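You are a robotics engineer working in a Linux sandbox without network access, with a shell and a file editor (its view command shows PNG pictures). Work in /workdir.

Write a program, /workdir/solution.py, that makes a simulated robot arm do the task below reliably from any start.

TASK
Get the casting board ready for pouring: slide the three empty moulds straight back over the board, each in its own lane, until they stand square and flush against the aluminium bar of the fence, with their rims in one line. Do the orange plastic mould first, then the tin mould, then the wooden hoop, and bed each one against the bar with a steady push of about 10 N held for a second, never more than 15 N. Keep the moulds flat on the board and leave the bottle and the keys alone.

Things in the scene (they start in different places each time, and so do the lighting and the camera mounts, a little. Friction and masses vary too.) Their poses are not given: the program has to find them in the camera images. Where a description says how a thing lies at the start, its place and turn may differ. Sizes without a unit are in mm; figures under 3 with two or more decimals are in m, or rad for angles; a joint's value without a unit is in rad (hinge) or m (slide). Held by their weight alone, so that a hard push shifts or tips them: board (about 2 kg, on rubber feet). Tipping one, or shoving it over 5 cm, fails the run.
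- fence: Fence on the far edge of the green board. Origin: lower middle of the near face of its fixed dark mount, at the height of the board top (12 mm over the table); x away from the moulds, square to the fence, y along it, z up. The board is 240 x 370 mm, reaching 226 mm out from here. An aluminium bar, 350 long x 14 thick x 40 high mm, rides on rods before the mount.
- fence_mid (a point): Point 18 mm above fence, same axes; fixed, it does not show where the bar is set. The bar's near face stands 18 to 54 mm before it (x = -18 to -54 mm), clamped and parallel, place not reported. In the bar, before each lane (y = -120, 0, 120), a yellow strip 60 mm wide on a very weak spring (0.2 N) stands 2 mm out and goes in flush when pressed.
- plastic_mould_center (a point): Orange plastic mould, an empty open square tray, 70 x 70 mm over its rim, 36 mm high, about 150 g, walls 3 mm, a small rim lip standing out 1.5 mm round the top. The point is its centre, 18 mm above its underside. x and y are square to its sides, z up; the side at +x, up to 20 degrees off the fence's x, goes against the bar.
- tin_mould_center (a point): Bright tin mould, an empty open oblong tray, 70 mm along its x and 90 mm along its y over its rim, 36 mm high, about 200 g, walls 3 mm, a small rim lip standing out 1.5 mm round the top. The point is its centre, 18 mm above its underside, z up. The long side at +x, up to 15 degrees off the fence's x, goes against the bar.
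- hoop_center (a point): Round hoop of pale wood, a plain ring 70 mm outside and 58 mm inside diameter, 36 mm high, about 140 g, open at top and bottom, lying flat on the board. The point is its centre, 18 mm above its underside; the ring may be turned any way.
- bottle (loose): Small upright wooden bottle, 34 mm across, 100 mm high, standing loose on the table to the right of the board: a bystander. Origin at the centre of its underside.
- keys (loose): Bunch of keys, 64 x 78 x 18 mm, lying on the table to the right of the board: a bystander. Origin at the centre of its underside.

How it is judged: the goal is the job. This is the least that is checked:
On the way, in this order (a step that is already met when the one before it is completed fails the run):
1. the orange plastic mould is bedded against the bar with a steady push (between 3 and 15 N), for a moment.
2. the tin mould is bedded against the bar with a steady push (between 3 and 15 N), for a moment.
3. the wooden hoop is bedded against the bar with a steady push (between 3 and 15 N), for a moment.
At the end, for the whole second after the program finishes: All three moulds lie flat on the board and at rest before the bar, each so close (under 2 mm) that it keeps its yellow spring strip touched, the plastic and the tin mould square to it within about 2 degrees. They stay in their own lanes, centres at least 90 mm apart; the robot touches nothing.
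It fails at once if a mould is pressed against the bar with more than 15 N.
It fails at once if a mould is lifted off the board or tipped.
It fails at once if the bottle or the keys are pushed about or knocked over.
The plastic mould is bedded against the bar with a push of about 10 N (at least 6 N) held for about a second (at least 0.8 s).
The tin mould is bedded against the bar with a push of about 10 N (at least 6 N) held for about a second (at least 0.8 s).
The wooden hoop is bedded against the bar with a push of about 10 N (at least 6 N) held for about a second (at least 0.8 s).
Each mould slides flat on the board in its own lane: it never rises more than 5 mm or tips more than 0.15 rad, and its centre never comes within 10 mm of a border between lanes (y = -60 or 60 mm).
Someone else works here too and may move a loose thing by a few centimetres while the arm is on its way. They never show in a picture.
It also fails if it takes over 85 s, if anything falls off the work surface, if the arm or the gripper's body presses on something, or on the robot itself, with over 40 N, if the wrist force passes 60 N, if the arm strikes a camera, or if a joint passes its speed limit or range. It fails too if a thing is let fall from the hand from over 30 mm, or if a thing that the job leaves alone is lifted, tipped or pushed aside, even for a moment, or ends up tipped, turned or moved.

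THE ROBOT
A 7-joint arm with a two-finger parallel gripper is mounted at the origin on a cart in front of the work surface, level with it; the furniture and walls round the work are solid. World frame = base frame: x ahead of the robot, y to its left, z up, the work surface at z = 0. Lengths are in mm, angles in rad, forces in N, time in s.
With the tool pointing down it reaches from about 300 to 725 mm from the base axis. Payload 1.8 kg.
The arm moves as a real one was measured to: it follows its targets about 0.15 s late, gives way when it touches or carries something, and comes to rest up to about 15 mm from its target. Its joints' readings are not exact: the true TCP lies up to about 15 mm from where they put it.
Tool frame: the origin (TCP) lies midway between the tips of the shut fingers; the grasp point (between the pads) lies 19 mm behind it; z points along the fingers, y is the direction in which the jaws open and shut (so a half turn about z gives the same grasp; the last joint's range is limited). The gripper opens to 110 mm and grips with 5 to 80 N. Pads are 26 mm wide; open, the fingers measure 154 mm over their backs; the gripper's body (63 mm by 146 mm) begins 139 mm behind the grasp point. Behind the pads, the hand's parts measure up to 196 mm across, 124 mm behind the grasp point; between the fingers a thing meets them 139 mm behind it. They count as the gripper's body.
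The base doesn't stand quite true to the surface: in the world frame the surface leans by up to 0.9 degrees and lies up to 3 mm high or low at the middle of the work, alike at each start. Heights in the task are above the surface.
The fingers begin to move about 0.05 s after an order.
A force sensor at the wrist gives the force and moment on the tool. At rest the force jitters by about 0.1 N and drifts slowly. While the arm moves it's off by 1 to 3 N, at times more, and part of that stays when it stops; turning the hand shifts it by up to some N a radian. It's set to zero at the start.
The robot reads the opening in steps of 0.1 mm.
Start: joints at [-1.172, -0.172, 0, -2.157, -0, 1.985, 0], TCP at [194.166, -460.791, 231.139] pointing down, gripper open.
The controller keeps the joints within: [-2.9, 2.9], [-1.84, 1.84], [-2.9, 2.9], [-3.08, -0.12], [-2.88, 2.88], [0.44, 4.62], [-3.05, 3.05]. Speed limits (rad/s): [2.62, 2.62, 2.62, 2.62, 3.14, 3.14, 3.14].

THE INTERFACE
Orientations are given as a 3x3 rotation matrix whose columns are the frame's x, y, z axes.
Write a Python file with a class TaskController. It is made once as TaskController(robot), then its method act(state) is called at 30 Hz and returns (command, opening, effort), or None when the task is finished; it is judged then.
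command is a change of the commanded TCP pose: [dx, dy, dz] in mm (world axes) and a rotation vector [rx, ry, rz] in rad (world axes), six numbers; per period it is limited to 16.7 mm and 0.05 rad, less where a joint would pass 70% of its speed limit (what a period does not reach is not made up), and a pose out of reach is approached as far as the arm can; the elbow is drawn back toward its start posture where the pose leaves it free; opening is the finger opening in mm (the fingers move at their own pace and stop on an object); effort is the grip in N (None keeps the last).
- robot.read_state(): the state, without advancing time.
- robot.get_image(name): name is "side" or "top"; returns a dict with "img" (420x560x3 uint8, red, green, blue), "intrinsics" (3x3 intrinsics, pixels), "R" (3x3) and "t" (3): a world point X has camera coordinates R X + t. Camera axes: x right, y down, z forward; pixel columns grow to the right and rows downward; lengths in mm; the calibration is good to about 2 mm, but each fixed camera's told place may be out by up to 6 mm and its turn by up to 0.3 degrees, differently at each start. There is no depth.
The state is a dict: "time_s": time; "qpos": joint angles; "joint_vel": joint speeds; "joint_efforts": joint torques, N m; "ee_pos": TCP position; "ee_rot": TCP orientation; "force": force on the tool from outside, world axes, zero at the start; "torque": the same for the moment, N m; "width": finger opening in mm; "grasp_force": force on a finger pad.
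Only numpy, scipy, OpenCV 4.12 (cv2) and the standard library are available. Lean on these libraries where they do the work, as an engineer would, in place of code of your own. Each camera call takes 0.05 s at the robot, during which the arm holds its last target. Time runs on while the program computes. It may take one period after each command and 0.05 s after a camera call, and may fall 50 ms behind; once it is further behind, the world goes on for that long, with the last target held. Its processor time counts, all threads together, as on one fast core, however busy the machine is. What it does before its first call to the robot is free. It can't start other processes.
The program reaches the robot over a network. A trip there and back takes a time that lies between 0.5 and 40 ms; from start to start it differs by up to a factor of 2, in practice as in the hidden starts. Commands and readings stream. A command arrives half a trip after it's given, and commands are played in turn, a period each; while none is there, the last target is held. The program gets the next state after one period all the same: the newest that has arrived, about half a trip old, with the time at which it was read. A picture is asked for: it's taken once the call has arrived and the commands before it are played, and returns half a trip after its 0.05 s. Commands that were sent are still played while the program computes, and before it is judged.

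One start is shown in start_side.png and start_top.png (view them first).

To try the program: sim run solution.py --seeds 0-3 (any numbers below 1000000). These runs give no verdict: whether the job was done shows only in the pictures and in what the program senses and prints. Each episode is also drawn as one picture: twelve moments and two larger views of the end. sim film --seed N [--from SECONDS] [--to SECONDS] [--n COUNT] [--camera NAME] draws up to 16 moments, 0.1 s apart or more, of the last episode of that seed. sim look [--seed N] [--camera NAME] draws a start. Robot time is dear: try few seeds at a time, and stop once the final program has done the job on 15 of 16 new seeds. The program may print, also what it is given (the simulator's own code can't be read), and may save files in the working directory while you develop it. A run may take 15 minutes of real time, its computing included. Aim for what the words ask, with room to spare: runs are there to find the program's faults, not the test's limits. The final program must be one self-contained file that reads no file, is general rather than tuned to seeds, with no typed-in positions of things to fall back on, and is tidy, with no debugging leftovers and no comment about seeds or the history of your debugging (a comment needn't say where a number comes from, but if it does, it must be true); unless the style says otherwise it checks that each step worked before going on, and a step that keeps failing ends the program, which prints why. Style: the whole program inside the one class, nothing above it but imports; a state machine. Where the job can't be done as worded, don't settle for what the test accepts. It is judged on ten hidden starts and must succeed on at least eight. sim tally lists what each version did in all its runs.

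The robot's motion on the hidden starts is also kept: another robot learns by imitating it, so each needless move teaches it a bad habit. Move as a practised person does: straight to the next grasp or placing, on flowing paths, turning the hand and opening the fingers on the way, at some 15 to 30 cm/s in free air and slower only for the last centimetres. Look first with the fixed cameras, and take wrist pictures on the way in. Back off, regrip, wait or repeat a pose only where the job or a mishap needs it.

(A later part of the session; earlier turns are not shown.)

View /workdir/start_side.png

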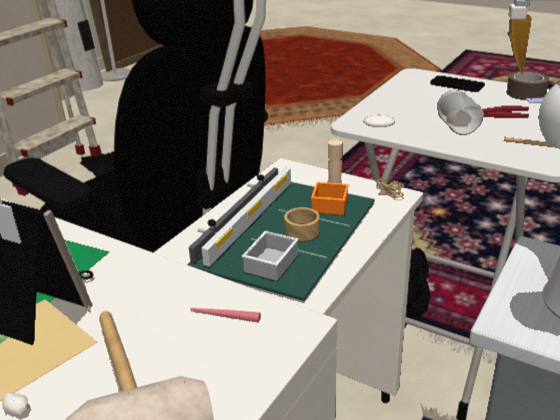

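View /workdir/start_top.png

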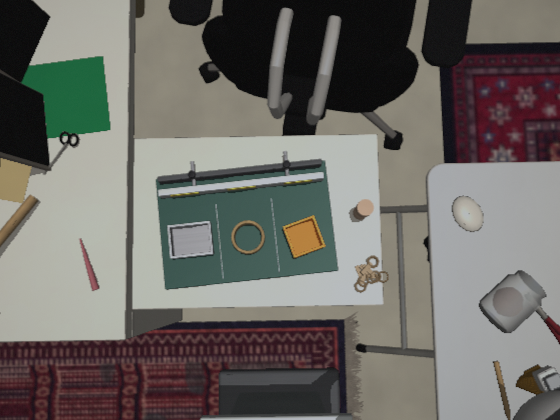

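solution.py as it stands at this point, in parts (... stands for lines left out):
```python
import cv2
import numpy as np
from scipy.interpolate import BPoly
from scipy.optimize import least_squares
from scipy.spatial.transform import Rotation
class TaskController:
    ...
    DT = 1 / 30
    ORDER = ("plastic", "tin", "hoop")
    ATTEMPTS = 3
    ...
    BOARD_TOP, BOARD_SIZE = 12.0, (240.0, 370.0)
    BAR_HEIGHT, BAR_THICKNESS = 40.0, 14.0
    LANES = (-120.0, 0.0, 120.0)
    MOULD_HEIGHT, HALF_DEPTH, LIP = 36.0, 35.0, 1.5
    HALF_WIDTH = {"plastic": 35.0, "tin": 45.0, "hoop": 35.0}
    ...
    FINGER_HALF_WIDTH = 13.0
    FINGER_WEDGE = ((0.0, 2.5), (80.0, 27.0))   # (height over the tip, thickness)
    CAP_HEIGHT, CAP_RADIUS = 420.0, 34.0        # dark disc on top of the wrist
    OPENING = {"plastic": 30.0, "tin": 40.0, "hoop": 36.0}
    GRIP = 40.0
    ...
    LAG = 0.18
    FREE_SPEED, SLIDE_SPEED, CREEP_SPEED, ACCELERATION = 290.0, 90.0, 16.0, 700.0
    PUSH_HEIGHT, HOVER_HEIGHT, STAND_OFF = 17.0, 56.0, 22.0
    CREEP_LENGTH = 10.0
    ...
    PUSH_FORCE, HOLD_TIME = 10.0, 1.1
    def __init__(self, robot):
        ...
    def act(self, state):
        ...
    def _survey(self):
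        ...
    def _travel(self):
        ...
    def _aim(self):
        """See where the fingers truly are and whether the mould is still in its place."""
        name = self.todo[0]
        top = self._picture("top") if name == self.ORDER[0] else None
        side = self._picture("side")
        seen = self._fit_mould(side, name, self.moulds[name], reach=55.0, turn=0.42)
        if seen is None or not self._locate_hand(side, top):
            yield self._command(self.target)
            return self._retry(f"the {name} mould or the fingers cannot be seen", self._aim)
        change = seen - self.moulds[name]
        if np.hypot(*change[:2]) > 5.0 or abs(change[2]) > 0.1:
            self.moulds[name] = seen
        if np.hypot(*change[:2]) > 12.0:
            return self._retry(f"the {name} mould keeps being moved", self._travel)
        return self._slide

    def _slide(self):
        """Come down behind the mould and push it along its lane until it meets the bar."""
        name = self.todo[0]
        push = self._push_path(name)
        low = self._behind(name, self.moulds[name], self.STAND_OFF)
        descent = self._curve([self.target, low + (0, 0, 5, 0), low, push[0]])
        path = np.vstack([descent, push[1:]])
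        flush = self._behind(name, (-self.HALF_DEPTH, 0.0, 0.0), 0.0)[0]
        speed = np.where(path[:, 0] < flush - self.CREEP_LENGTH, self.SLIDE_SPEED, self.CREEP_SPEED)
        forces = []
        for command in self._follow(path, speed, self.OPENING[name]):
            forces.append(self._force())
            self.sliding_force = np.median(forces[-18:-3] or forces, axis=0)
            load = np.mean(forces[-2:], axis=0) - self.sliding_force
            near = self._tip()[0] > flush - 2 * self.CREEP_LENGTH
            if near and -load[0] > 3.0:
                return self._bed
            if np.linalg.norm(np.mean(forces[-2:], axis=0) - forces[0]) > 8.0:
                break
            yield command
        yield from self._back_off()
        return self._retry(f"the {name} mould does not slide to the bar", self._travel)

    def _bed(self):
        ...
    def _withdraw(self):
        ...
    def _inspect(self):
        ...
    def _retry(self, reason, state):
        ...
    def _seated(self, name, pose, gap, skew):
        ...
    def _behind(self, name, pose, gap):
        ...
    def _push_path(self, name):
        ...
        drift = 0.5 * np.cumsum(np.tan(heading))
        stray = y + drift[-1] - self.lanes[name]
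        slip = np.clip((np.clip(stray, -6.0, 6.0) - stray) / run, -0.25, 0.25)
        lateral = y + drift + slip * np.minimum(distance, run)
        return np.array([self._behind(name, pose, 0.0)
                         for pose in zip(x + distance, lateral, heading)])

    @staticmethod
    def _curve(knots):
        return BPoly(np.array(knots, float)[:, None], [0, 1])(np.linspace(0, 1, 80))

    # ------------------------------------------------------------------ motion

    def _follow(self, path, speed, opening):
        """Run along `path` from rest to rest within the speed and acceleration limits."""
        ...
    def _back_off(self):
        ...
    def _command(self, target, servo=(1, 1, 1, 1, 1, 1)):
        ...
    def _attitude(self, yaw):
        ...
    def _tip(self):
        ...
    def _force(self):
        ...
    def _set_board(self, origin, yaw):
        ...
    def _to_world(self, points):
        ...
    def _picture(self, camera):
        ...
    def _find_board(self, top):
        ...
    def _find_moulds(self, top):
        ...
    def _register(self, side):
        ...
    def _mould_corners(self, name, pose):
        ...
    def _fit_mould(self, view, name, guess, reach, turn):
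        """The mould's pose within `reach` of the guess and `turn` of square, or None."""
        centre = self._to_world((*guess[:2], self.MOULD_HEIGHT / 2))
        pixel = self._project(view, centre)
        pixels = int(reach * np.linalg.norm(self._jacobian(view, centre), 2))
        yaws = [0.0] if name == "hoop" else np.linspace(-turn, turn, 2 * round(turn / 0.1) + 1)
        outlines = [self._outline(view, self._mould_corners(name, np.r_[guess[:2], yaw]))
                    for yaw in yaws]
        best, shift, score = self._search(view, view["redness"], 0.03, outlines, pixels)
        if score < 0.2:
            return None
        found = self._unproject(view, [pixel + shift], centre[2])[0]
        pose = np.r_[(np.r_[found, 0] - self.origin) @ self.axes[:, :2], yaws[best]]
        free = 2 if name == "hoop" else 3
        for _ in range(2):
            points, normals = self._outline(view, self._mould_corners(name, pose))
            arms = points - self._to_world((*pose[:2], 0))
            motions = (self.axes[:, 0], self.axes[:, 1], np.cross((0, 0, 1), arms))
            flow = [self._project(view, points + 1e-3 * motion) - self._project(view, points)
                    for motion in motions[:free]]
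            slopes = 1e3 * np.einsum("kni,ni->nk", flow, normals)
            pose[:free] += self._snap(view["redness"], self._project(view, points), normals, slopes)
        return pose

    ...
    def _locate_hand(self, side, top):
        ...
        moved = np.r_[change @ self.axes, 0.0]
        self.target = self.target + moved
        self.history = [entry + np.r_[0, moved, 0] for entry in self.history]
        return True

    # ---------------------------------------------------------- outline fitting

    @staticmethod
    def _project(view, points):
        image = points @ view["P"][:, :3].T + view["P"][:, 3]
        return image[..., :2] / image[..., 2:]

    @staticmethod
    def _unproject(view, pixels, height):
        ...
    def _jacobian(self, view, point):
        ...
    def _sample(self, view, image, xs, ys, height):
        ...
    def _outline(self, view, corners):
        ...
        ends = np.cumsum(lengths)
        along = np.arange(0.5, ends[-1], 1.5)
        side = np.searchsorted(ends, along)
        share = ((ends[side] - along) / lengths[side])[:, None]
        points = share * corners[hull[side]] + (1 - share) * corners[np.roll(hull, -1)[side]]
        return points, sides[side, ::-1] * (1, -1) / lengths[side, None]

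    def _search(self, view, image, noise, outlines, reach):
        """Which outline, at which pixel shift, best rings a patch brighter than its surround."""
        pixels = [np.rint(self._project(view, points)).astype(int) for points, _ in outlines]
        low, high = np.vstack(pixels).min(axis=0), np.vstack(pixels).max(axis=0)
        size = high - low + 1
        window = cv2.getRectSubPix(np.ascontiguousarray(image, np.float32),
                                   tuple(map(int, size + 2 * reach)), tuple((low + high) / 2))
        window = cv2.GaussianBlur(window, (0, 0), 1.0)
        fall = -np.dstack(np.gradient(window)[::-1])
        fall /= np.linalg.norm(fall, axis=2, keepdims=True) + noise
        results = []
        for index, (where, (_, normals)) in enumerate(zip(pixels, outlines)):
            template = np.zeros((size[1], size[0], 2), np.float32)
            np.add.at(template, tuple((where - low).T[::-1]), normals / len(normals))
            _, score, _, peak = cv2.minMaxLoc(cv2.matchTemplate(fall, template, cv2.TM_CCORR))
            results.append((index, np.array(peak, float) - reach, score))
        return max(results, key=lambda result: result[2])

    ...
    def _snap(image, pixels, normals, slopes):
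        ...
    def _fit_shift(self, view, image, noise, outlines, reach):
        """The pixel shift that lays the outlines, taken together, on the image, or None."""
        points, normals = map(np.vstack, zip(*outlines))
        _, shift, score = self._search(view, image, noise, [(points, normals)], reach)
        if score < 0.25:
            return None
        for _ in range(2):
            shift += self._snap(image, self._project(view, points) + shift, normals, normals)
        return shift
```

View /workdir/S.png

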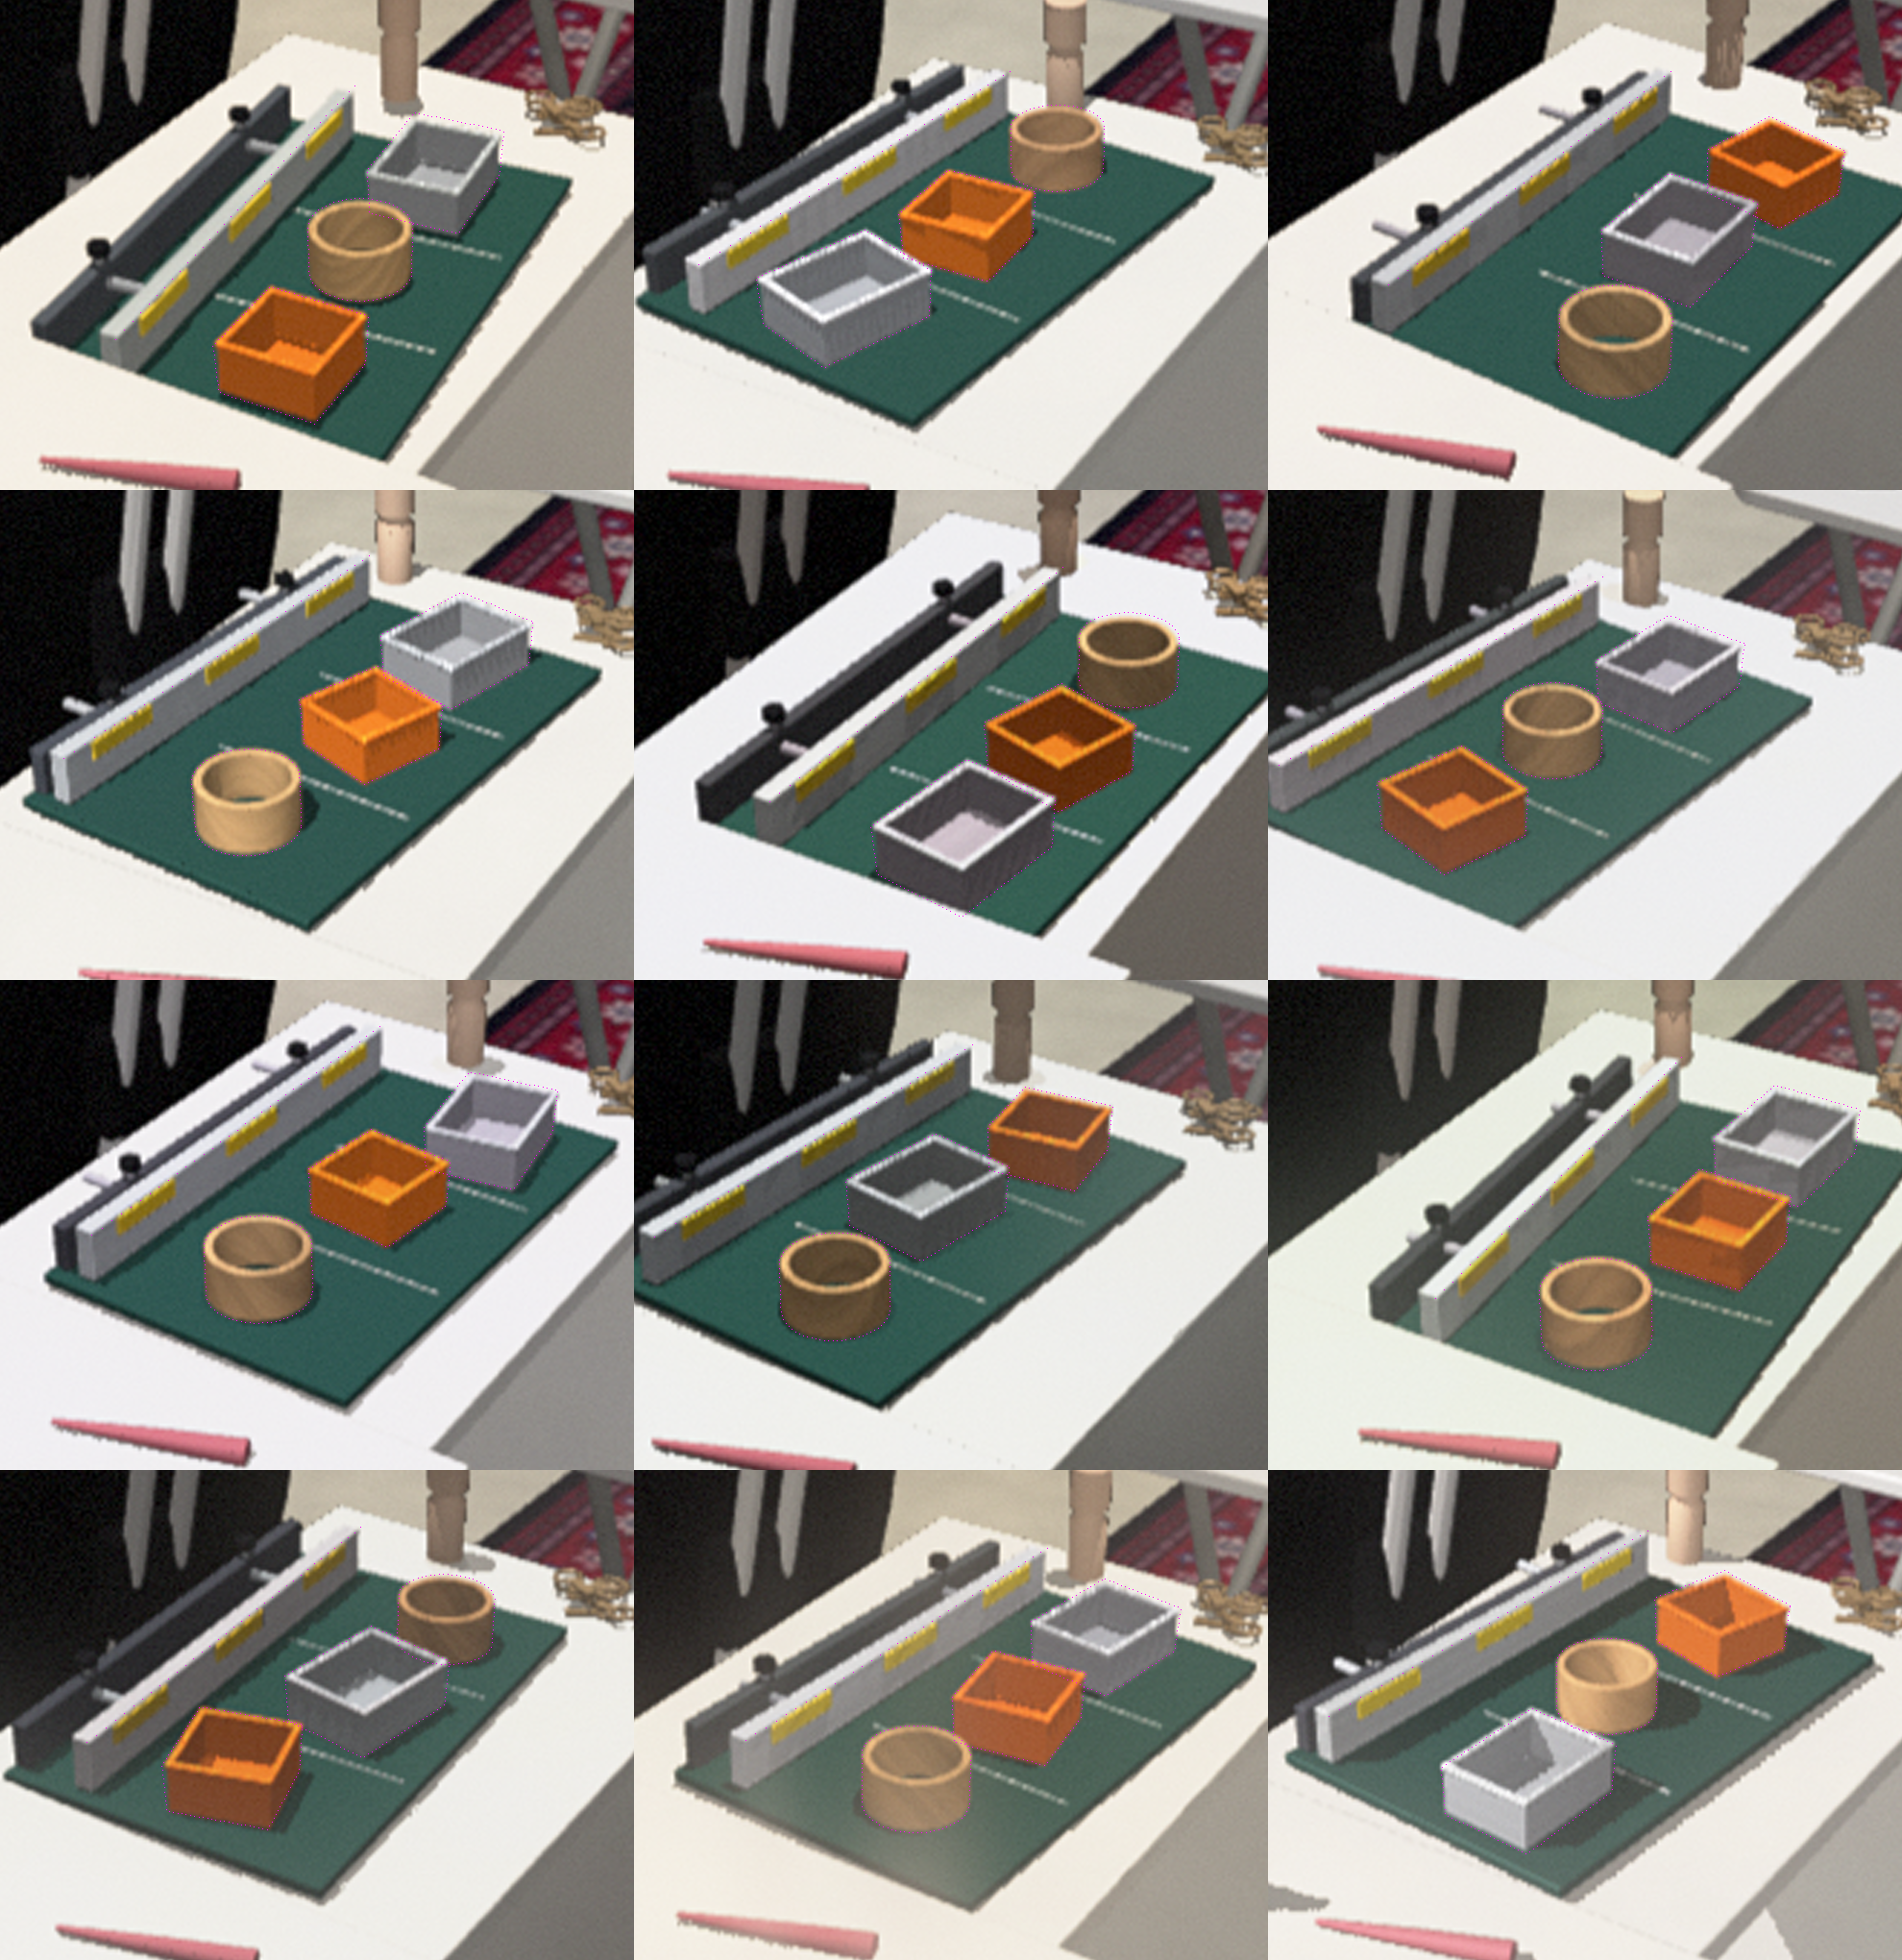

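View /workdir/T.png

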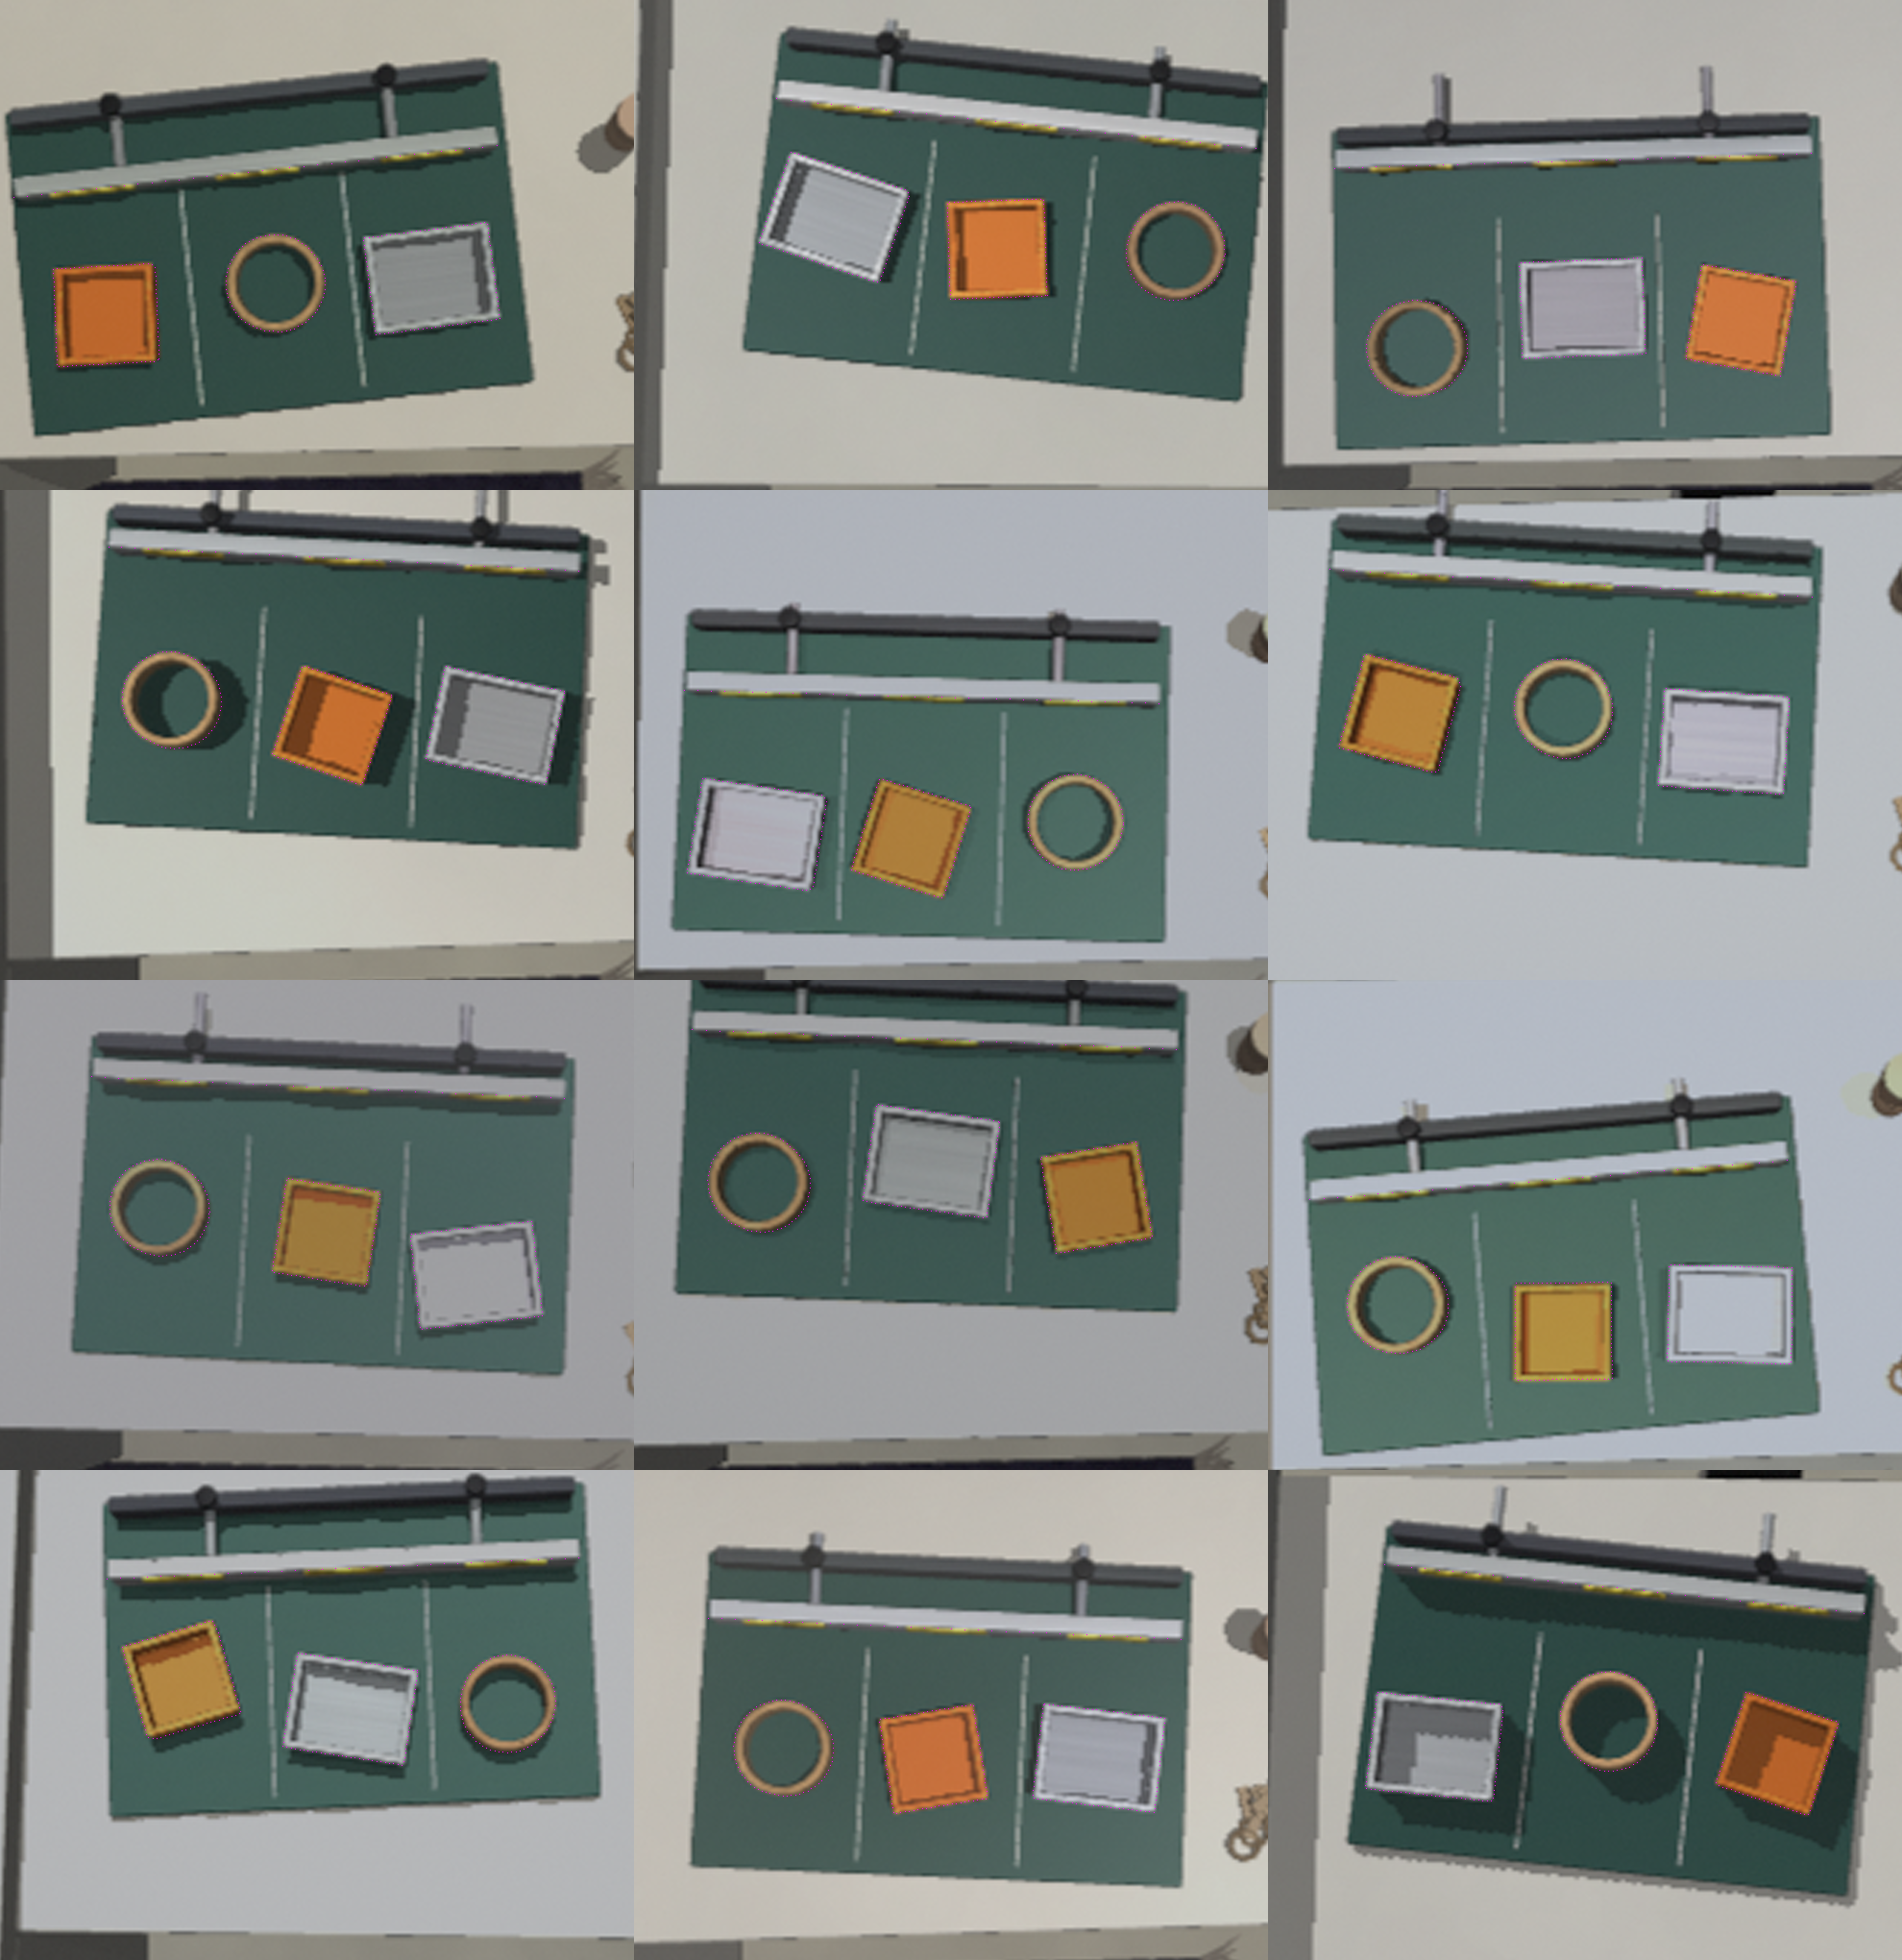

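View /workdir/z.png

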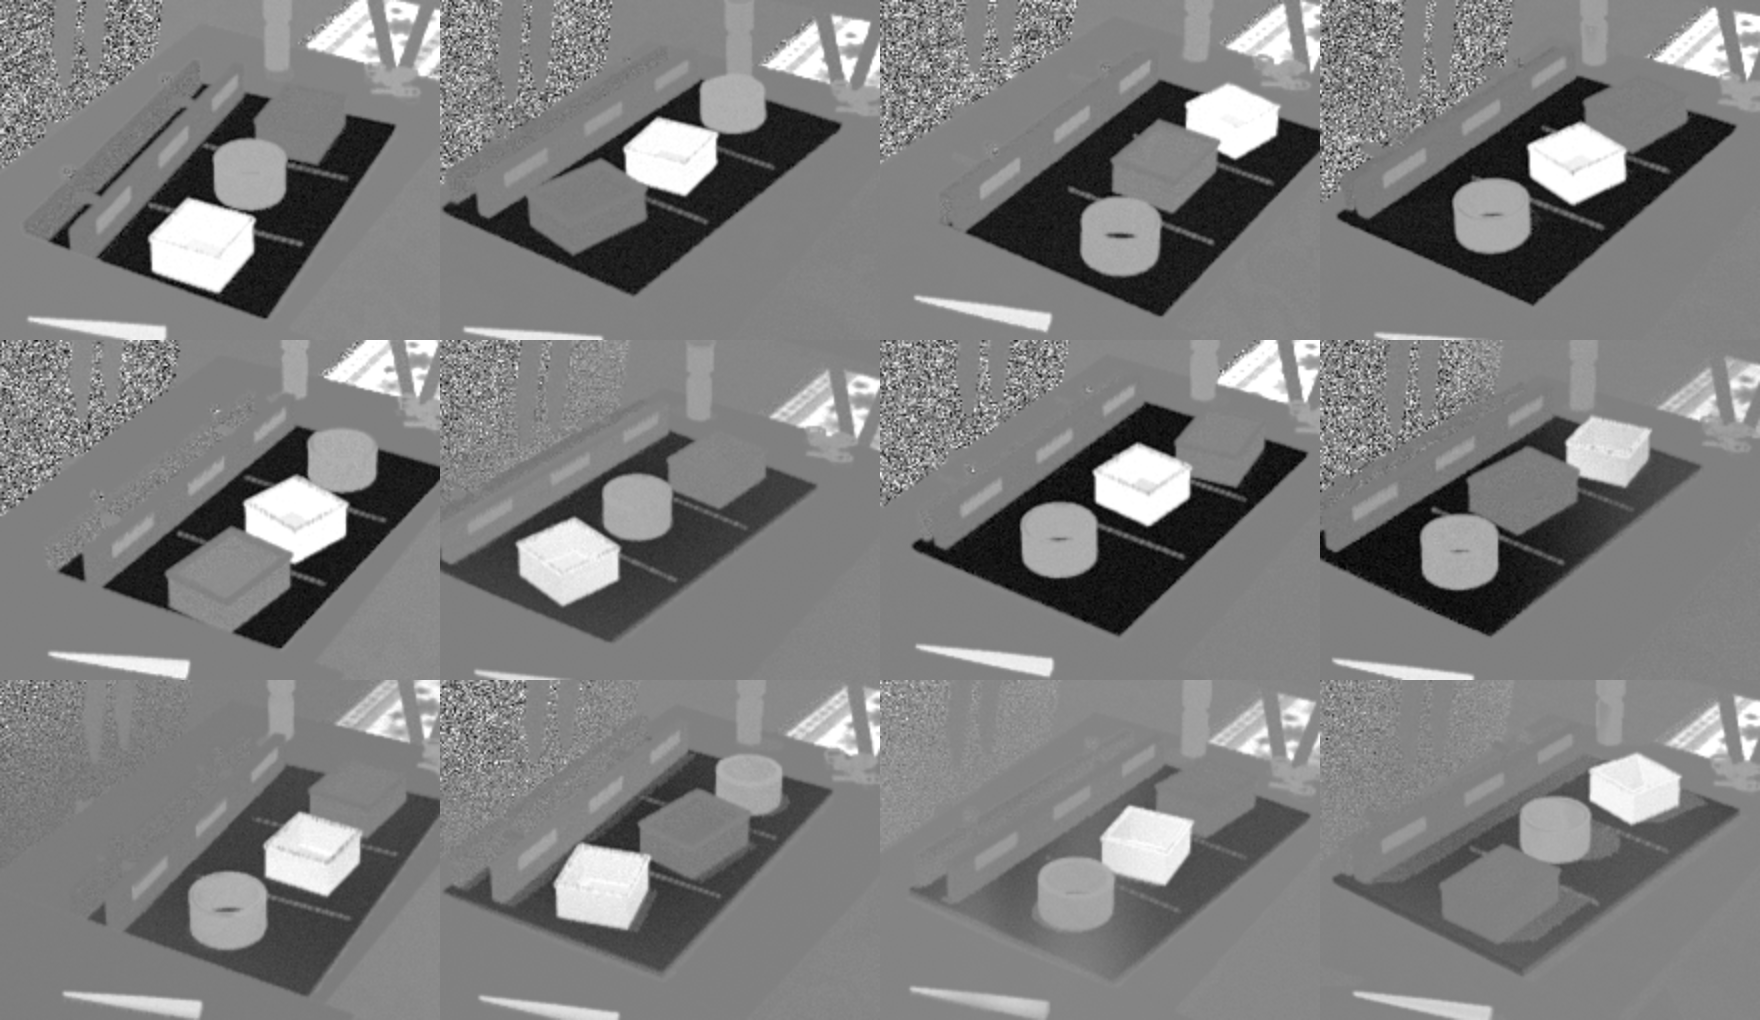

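```bash
cd /workdir; cat > ed.py <<'E'
s=open('solution.py').read()
def rep(a,b):
    global s
    assert s.count(a)==1,a
    s=s.replace(a,b)
rep('''        outlines = [self._outline(view, self._mould_corners(name, np.r_[guess[:2], yaw]))
                    for yaw in yaws]
        best, shift, score = self._search(view, view["redness"], 0.03, outlines, pixels)
''','''        bodies = [self._mould_corners(name, np.r_[guess[:2], yaw]) for yaw in yaws]
        colour = -np.abs(view["redness"] - 0.03) if name == "tin" else view["redness"]
        cues = [(colour, 0.03, [self._outline(view, body) for body in bodies]),
                (view["rgb"][..., 0], 8.0, [self._rim_edges(view, body) for body in bodies])]
        best, shift, score = self._search(view, cues, pixels)
''')
rep('self._snap(view["redness"], self','self._snap(colour, self')
a=s.index('    def _search(');b=s.index('    @staticmethod\n    def _snap')
s=s[:a]+'''    def _rim_edges(self, view, corners):
        """The outer and inner edge of a mould's rim, with normals pointing off the rim."""
        rim = corners[:len(corners) // 2]
        spokes = rim - rim.mean(axis=0)
        outer, outward = self._outline(view, rim + 0.01 * spokes)
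        inner, inward = self._outline(view, rim - 0.15 * spokes)
        return np.vstack([outer, inner]), np.vstack([outward, -inward])

    def _search(self, view, cues, reach):
        """Index, pixel shift and score of the candidate whose outlines best ring bright patches.

        A cue is (image, the gradient below which it is noise, one outline per candidate).
        """
        pixels = [[np.rint(self._project(view, points)).astype(int) for points, _ in outlines]
                  for _, _, outlines in cues]
        spread = np.vstack(sum(pixels, []))
        low, high = spread.min(axis=0), spread.max(axis=0)
        size = high - low + 1
        scores = 0.0
        for (image, noise, outlines), places in zip(cues, pixels):
            window = cv2.getRectSubPix(np.ascontiguousarray(image, np.float32),
                                       tuple(map(int, size + 2 * reach)), tuple((low + high) / 2))
            fall = -np.dstack(np.gradient(cv2.GaussianBlur(window, (0, 0), 1.0))[::-1])
            fall /= np.linalg.norm(fall, axis=2, keepdims=True) + noise
            maps = []
            for place, (_, normals) in zip(places, outlines):
                template = np.zeros((size[1], size[0], 2), np.float32)
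                np.add.at(template, tuple((place - low).T[::-1]), normals / len(normals))
                maps.append(cv2.matchTemplate(fall, template, cv2.TM_CCORR))
            scores = scores + np.array(maps) / len(cues)
        index, row, column = np.unravel_index(scores.argmax(), scores.shape)
        return index, np.array([column, row], float) - reach, scores.max()

'''+s[b:]
rep('self._search(view, image, noise, [(points, normals)], reach)','self._search(view, [(image, noise, [(points, normals)])], reach)')
rep('np.hypot(*change[:2]) > 5.0','np.hypot(*change[:2]) > 8.0')
open('solution.py','w').write(s)
E
python3 ed.py; python3 off.py | grep -E "tin|    \[" 
cat > wrap.py <<'E'

import pickle, time as _t
Base = TaskController
np.set_printoptions(precision=2, suppress=True, linewidth=200)
class TaskController(Base):
    def __init__(s, r):
        super().__init__(r); s.log=[]; s.pics=[]; s.last=None; s.sc=[]; s.ev=[]
    def _search(s,*a):
        r=super()._search(*a); s.sc=round(float(r[2]),2); return r
    def _picture(s, cam):
        v=super()._picture(cam)
        s.pics.append((cam,v['rgb'].astype(np.uint8),v['P'],v['state'],s.step.__name__,s.offset.copy(),s.todo[:1])); s.cam=cam; return v
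    def _fit_mould(s, view, name, guess, reach, turn):
        p=super()._fit_mould(view,name,guess,reach,turn)
        print(f"  {s.state['time_s']:.2f} {s.step.__name__} {s.cam} {name}", None if p is None else (p-[-35,s.lanes[name],0])*[1,1,57.3], s.sc, ('tip',s._tip()-[0,s.lanes[name],0,0]) if s.step.__name__=='_bed' else '')
        return p
    def _locate_hand(s,*a):
        r=super()._locate_hand(*a); print('     offset',s.offset,s.sc); return r
    def act(s, st):
        c=super().act(st)
        if hasattr(s,'target') and s.step is not None:
            s.log.append(dict(t=st['time_s'],ph=s.step.__name__,n=(s.todo or ['-'])[0],tip=s._tip(),tg=s.target.copy(),f=s._force(),m=st['torque']@s.axes,trim=s.trim.copy(),R=st['ee_rot'],b=getattr(s,'sliding_force',np.zeros(3)),ee=st['ee_pos']))
        if c is None:
            tag=f"{s.origin[0]:.0f}_{s.origin[1]:.0f}"
            print('tag',tag)
            pickle.dump(dict(log=s.log,pics=s.pics,origin=s.origin,yaw=s.board_yaw,lanes=s.lanes,moulds=s.moulds),open(f'/workdir/logs/{tag}.pkl','wb'))
        return c
E
mkdir -p logs; cat solution.py wrap.py > dev.py; sim run dev.py --seeds 0-1
```

```text
    tin [-55.02   2.14   1.16] [-1.41  5.24 -0.09] 0.023
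    [np.float32(0.69), np.float32(0.68), np.float32(0.79), np.float32(0.68), np.float32(0.75), np.float32(0.34), np.float32(0.74)]
    tin [-46.21   4.33 -12.49] [-0.45 -0.96  0.94] 0.024
    [np.float32(0.69), np.float32(0.69), np.float32(0.8), np.float32(0.71), np.float32(0.73), np.float32(0.72), np.float32(0.56)]
    tin [-73.05  -4.14   0.52] [ 0.3  -0.88 -0.28] 0.024
    [np.float32(0.56), np.float32(0.56), np.float32(0.77), np.float32(0.65), np.float32(0.58), np.float32(0.7), np.float32(0.8)]
    tin [-82.46   0.89  -8.9 ] [-0.71 -0.33 -2.83] 0.023
    [np.float32(0.69), np.float32(0.64), np.float32(0.82), np.float32(0.63), np.float32(0.69), np.float32(0.4), np.float32(0.71)]
    tin [-69.17  -1.31  -6.67] [ 0.37 -1.79  0.31] 0.025
    [np.float32(0.59), np.float32(0.57), np.float32(0.78), np.float32(0.61), np.float32(0.73), np.float32(0.72), np.float32(0.55)]
    tin [-72.75   2.67  -0.59] [-0.73  2.12  0.16] 0.023
    [np.float32(0.68), np.float32(0.61), np.float32(0.81), np.float32(0.73), np.float32(0.77), np.float32(0.48), np.float32(0.78)]
    tin [-98.2    3.97   8.83] [-2.54  2.54 -0.54] 0.022
    [np.float32(0.58), np.float32(0.51), np.float32(0.77), np.float32(0.71), np.float32(0.73), np.float32(0.42), np.float32(0.79)]
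    tin [-52.56  -1.2   -5.52] [ 0.25 -0.05 -0.28] 0.023
    [np.float32(0.62), np.float32(0.62), np.float32(0.8), np.float32(0.73), np.float32(0.6), np.float32(0.71), np.float32(0.79)]
    tin [-73.46  -3.95  -5.89] [ 0.16 -3.27 -0.95] 0.022
    [np.float32(0.58), np.float32(0.5), np.float32(0.78), np.float32(0.61), np.float32(0.72), np.float32(0.4), np.float32(0.78)]
    tin [-68.95  -1.36 -10.95] [ 0.16 -0.47  0.55] 0.022
    [np.float32(0.66), np.float32(0.62), np.float32(0.79), np.float32(0.65), np.float32(0.73), np.float32(0.67), np.float32(0.51)]
    tin [-55.18   2.2   -4.12] [-0.36 -0.9  -1.02] 0.021
    [np.float32(0.65), np.float32(0.61), np.float32(0.78), np.float32(0.56), np.float32(0.7), np.float32(0.37), np.float32(0.6)]
    tin [-92.88   4.33   0.24] [ 2.6  -2.19  0.01] 0.024
    [np.float32(0.75), np.float32(0.71), np.float32(0.81), np.float32(0.66), np.float32(0.56), np.float32(0.58), np.float32(0.57)]
seed 0: ran (37.92 s, 0.07 s of it while the program computed)
  peaks (forces smoothed over 0.04 s; joint_speed as a share of its limit): {'wrist_N': 18.99, 'joint_speed': 0.32}
  printed:
      0.11 _survey side plastic [-56.87   3.76   8.01] 0.69 
      0.11 _survey side tin [-46.21   4.33 -12.49] 0.69 
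      0.11 _survey side hoop [-43.81  -5.49   0.  ] 0.8 
      2.85 _aim side plastic [-56.49   3.38   7.19] 0.68 
         offset [-3.25 -0.09 -3.48] 0.84
      7.60 _bed side plastic [-0.26  3.3   1.83] 0.36 ('tip', array([-82.6 ,   3.49,  17.22,  -0.02]))
      9.25 _aim side tin [-47.8    4.4  -12.63] 0.5 
         offset [ -3.47 -15.47  15.86] 0.34
    Trying again: the tin mould does not slide to the bar.
      11.38 _aim side tin [-48.26   4.5  -12.85] 0.42 
         offset [-1.68 -4.69  3.26] 0.71
      19.79 _bed side tin [42.32  3.91 -3.68] 0.22 ('tip', array([-59.27,   3.91,  16.98,  -0.01]))
    Trying again: the tin mould does not bed against the bar.
      21.12 _aim side tin [21.58  4.44 -2.88] 0.35 
         offset [-0.3  -0.25 -1.51] 0.73
    Trying again: the tin mould keeps being moved.
      21.57 _aim side tin [21.22  4.59 -3.04] 0.29 
         offset [-2.16  1.79 -5.72] 0.62
      27.92 _bed side tin [42.83  4.38  0.88] 0.26 ('tip', array([-59.31,   3.77,  16.55,  -0.  ]))
    Trying again: the tin mould does not bed against the bar.
      29.27 _aim side tin [21.79  4.22 -2.57] 0.35 
         offset [-0.59  1.52 -3.08] 0.72
    Trying again: the tin mould keeps being moved.
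      29.73 _aim side tin [21.63  4.58 -2.92] 0.33 
         offset [-2.36  1.55 -4.53] 0.66
      36.15 _bed side tin [44.68  4.08  1.54] 0.25 ('tip', array([-58.5 ,   5.65,  16.5 ,  -0.02]))
    Stopped: the tin mould does not bed against the bar.
    tag 643_30
seed 1: ran (29.27 s, 0.12 s of it while the program computed)
  peaks (forces smoothed over 0.04 s; joint_speed as a share of its limit): {'wrist_N': 12.73, 'joint_speed': 0.31}
  printed:
      0.11 _survey side plastic [-55.94  -1.    -2.99] 0.69 
      0.11 _survey side tin [-55.02   2.14   1.16] 0.68 
      0.11 _survey side hoop [-46.02  -5.09   0.  ] 0.79 
      3.28 _aim side plastic [-55.36  -2.32  -2.91] 0.7 
         offset [-10.07   4.22  -3.08] 0.85
      8.36 _bed side plastic [-0.79 -1.07 -0.36] 0.41 ('tip', array([-82.03,  -3.12,  17.06,   0.  ]))
      10.36 _aim side tin [-56.04   7.55   1.83] 0.38 
         offset [-6.39  5.23 -6.51] 0.8
      15.25 _bed side tin None 0.18 ('tip', array([-77.82,   2.94,  17.08,  -0.01]))
    Trying again: the tin mould does not bed against the bar.
      16.54 _aim side tin [-3.11  7.16  1.74] 0.31 
         offset [-3.46  6.31 -4.89] 0.81
      21.23 _bed side tin None 0.18 ('tip', array([-74.96,   2.53,  16.86,  -0.  ]))
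    Trying again: the tin mould does not bed against the bar.
      22.62 _aim side tin [-1.67  5.9   2.62] 0.34 
         offset [-2.07  6.51 -3.98] 0.81
      27.43 _bed side tin None 0.18 ('tip', array([-73.01,   1.96,  17.09,   0.  ]))
    Stopped: the tin mould does not bed against the bar.
    tag 577_103
seed 0 drawn, picture: /workdir/pics/film_16_0.png
seed 1 drawn, picture: /workdir/pics/film_16_1.png
2 run
```

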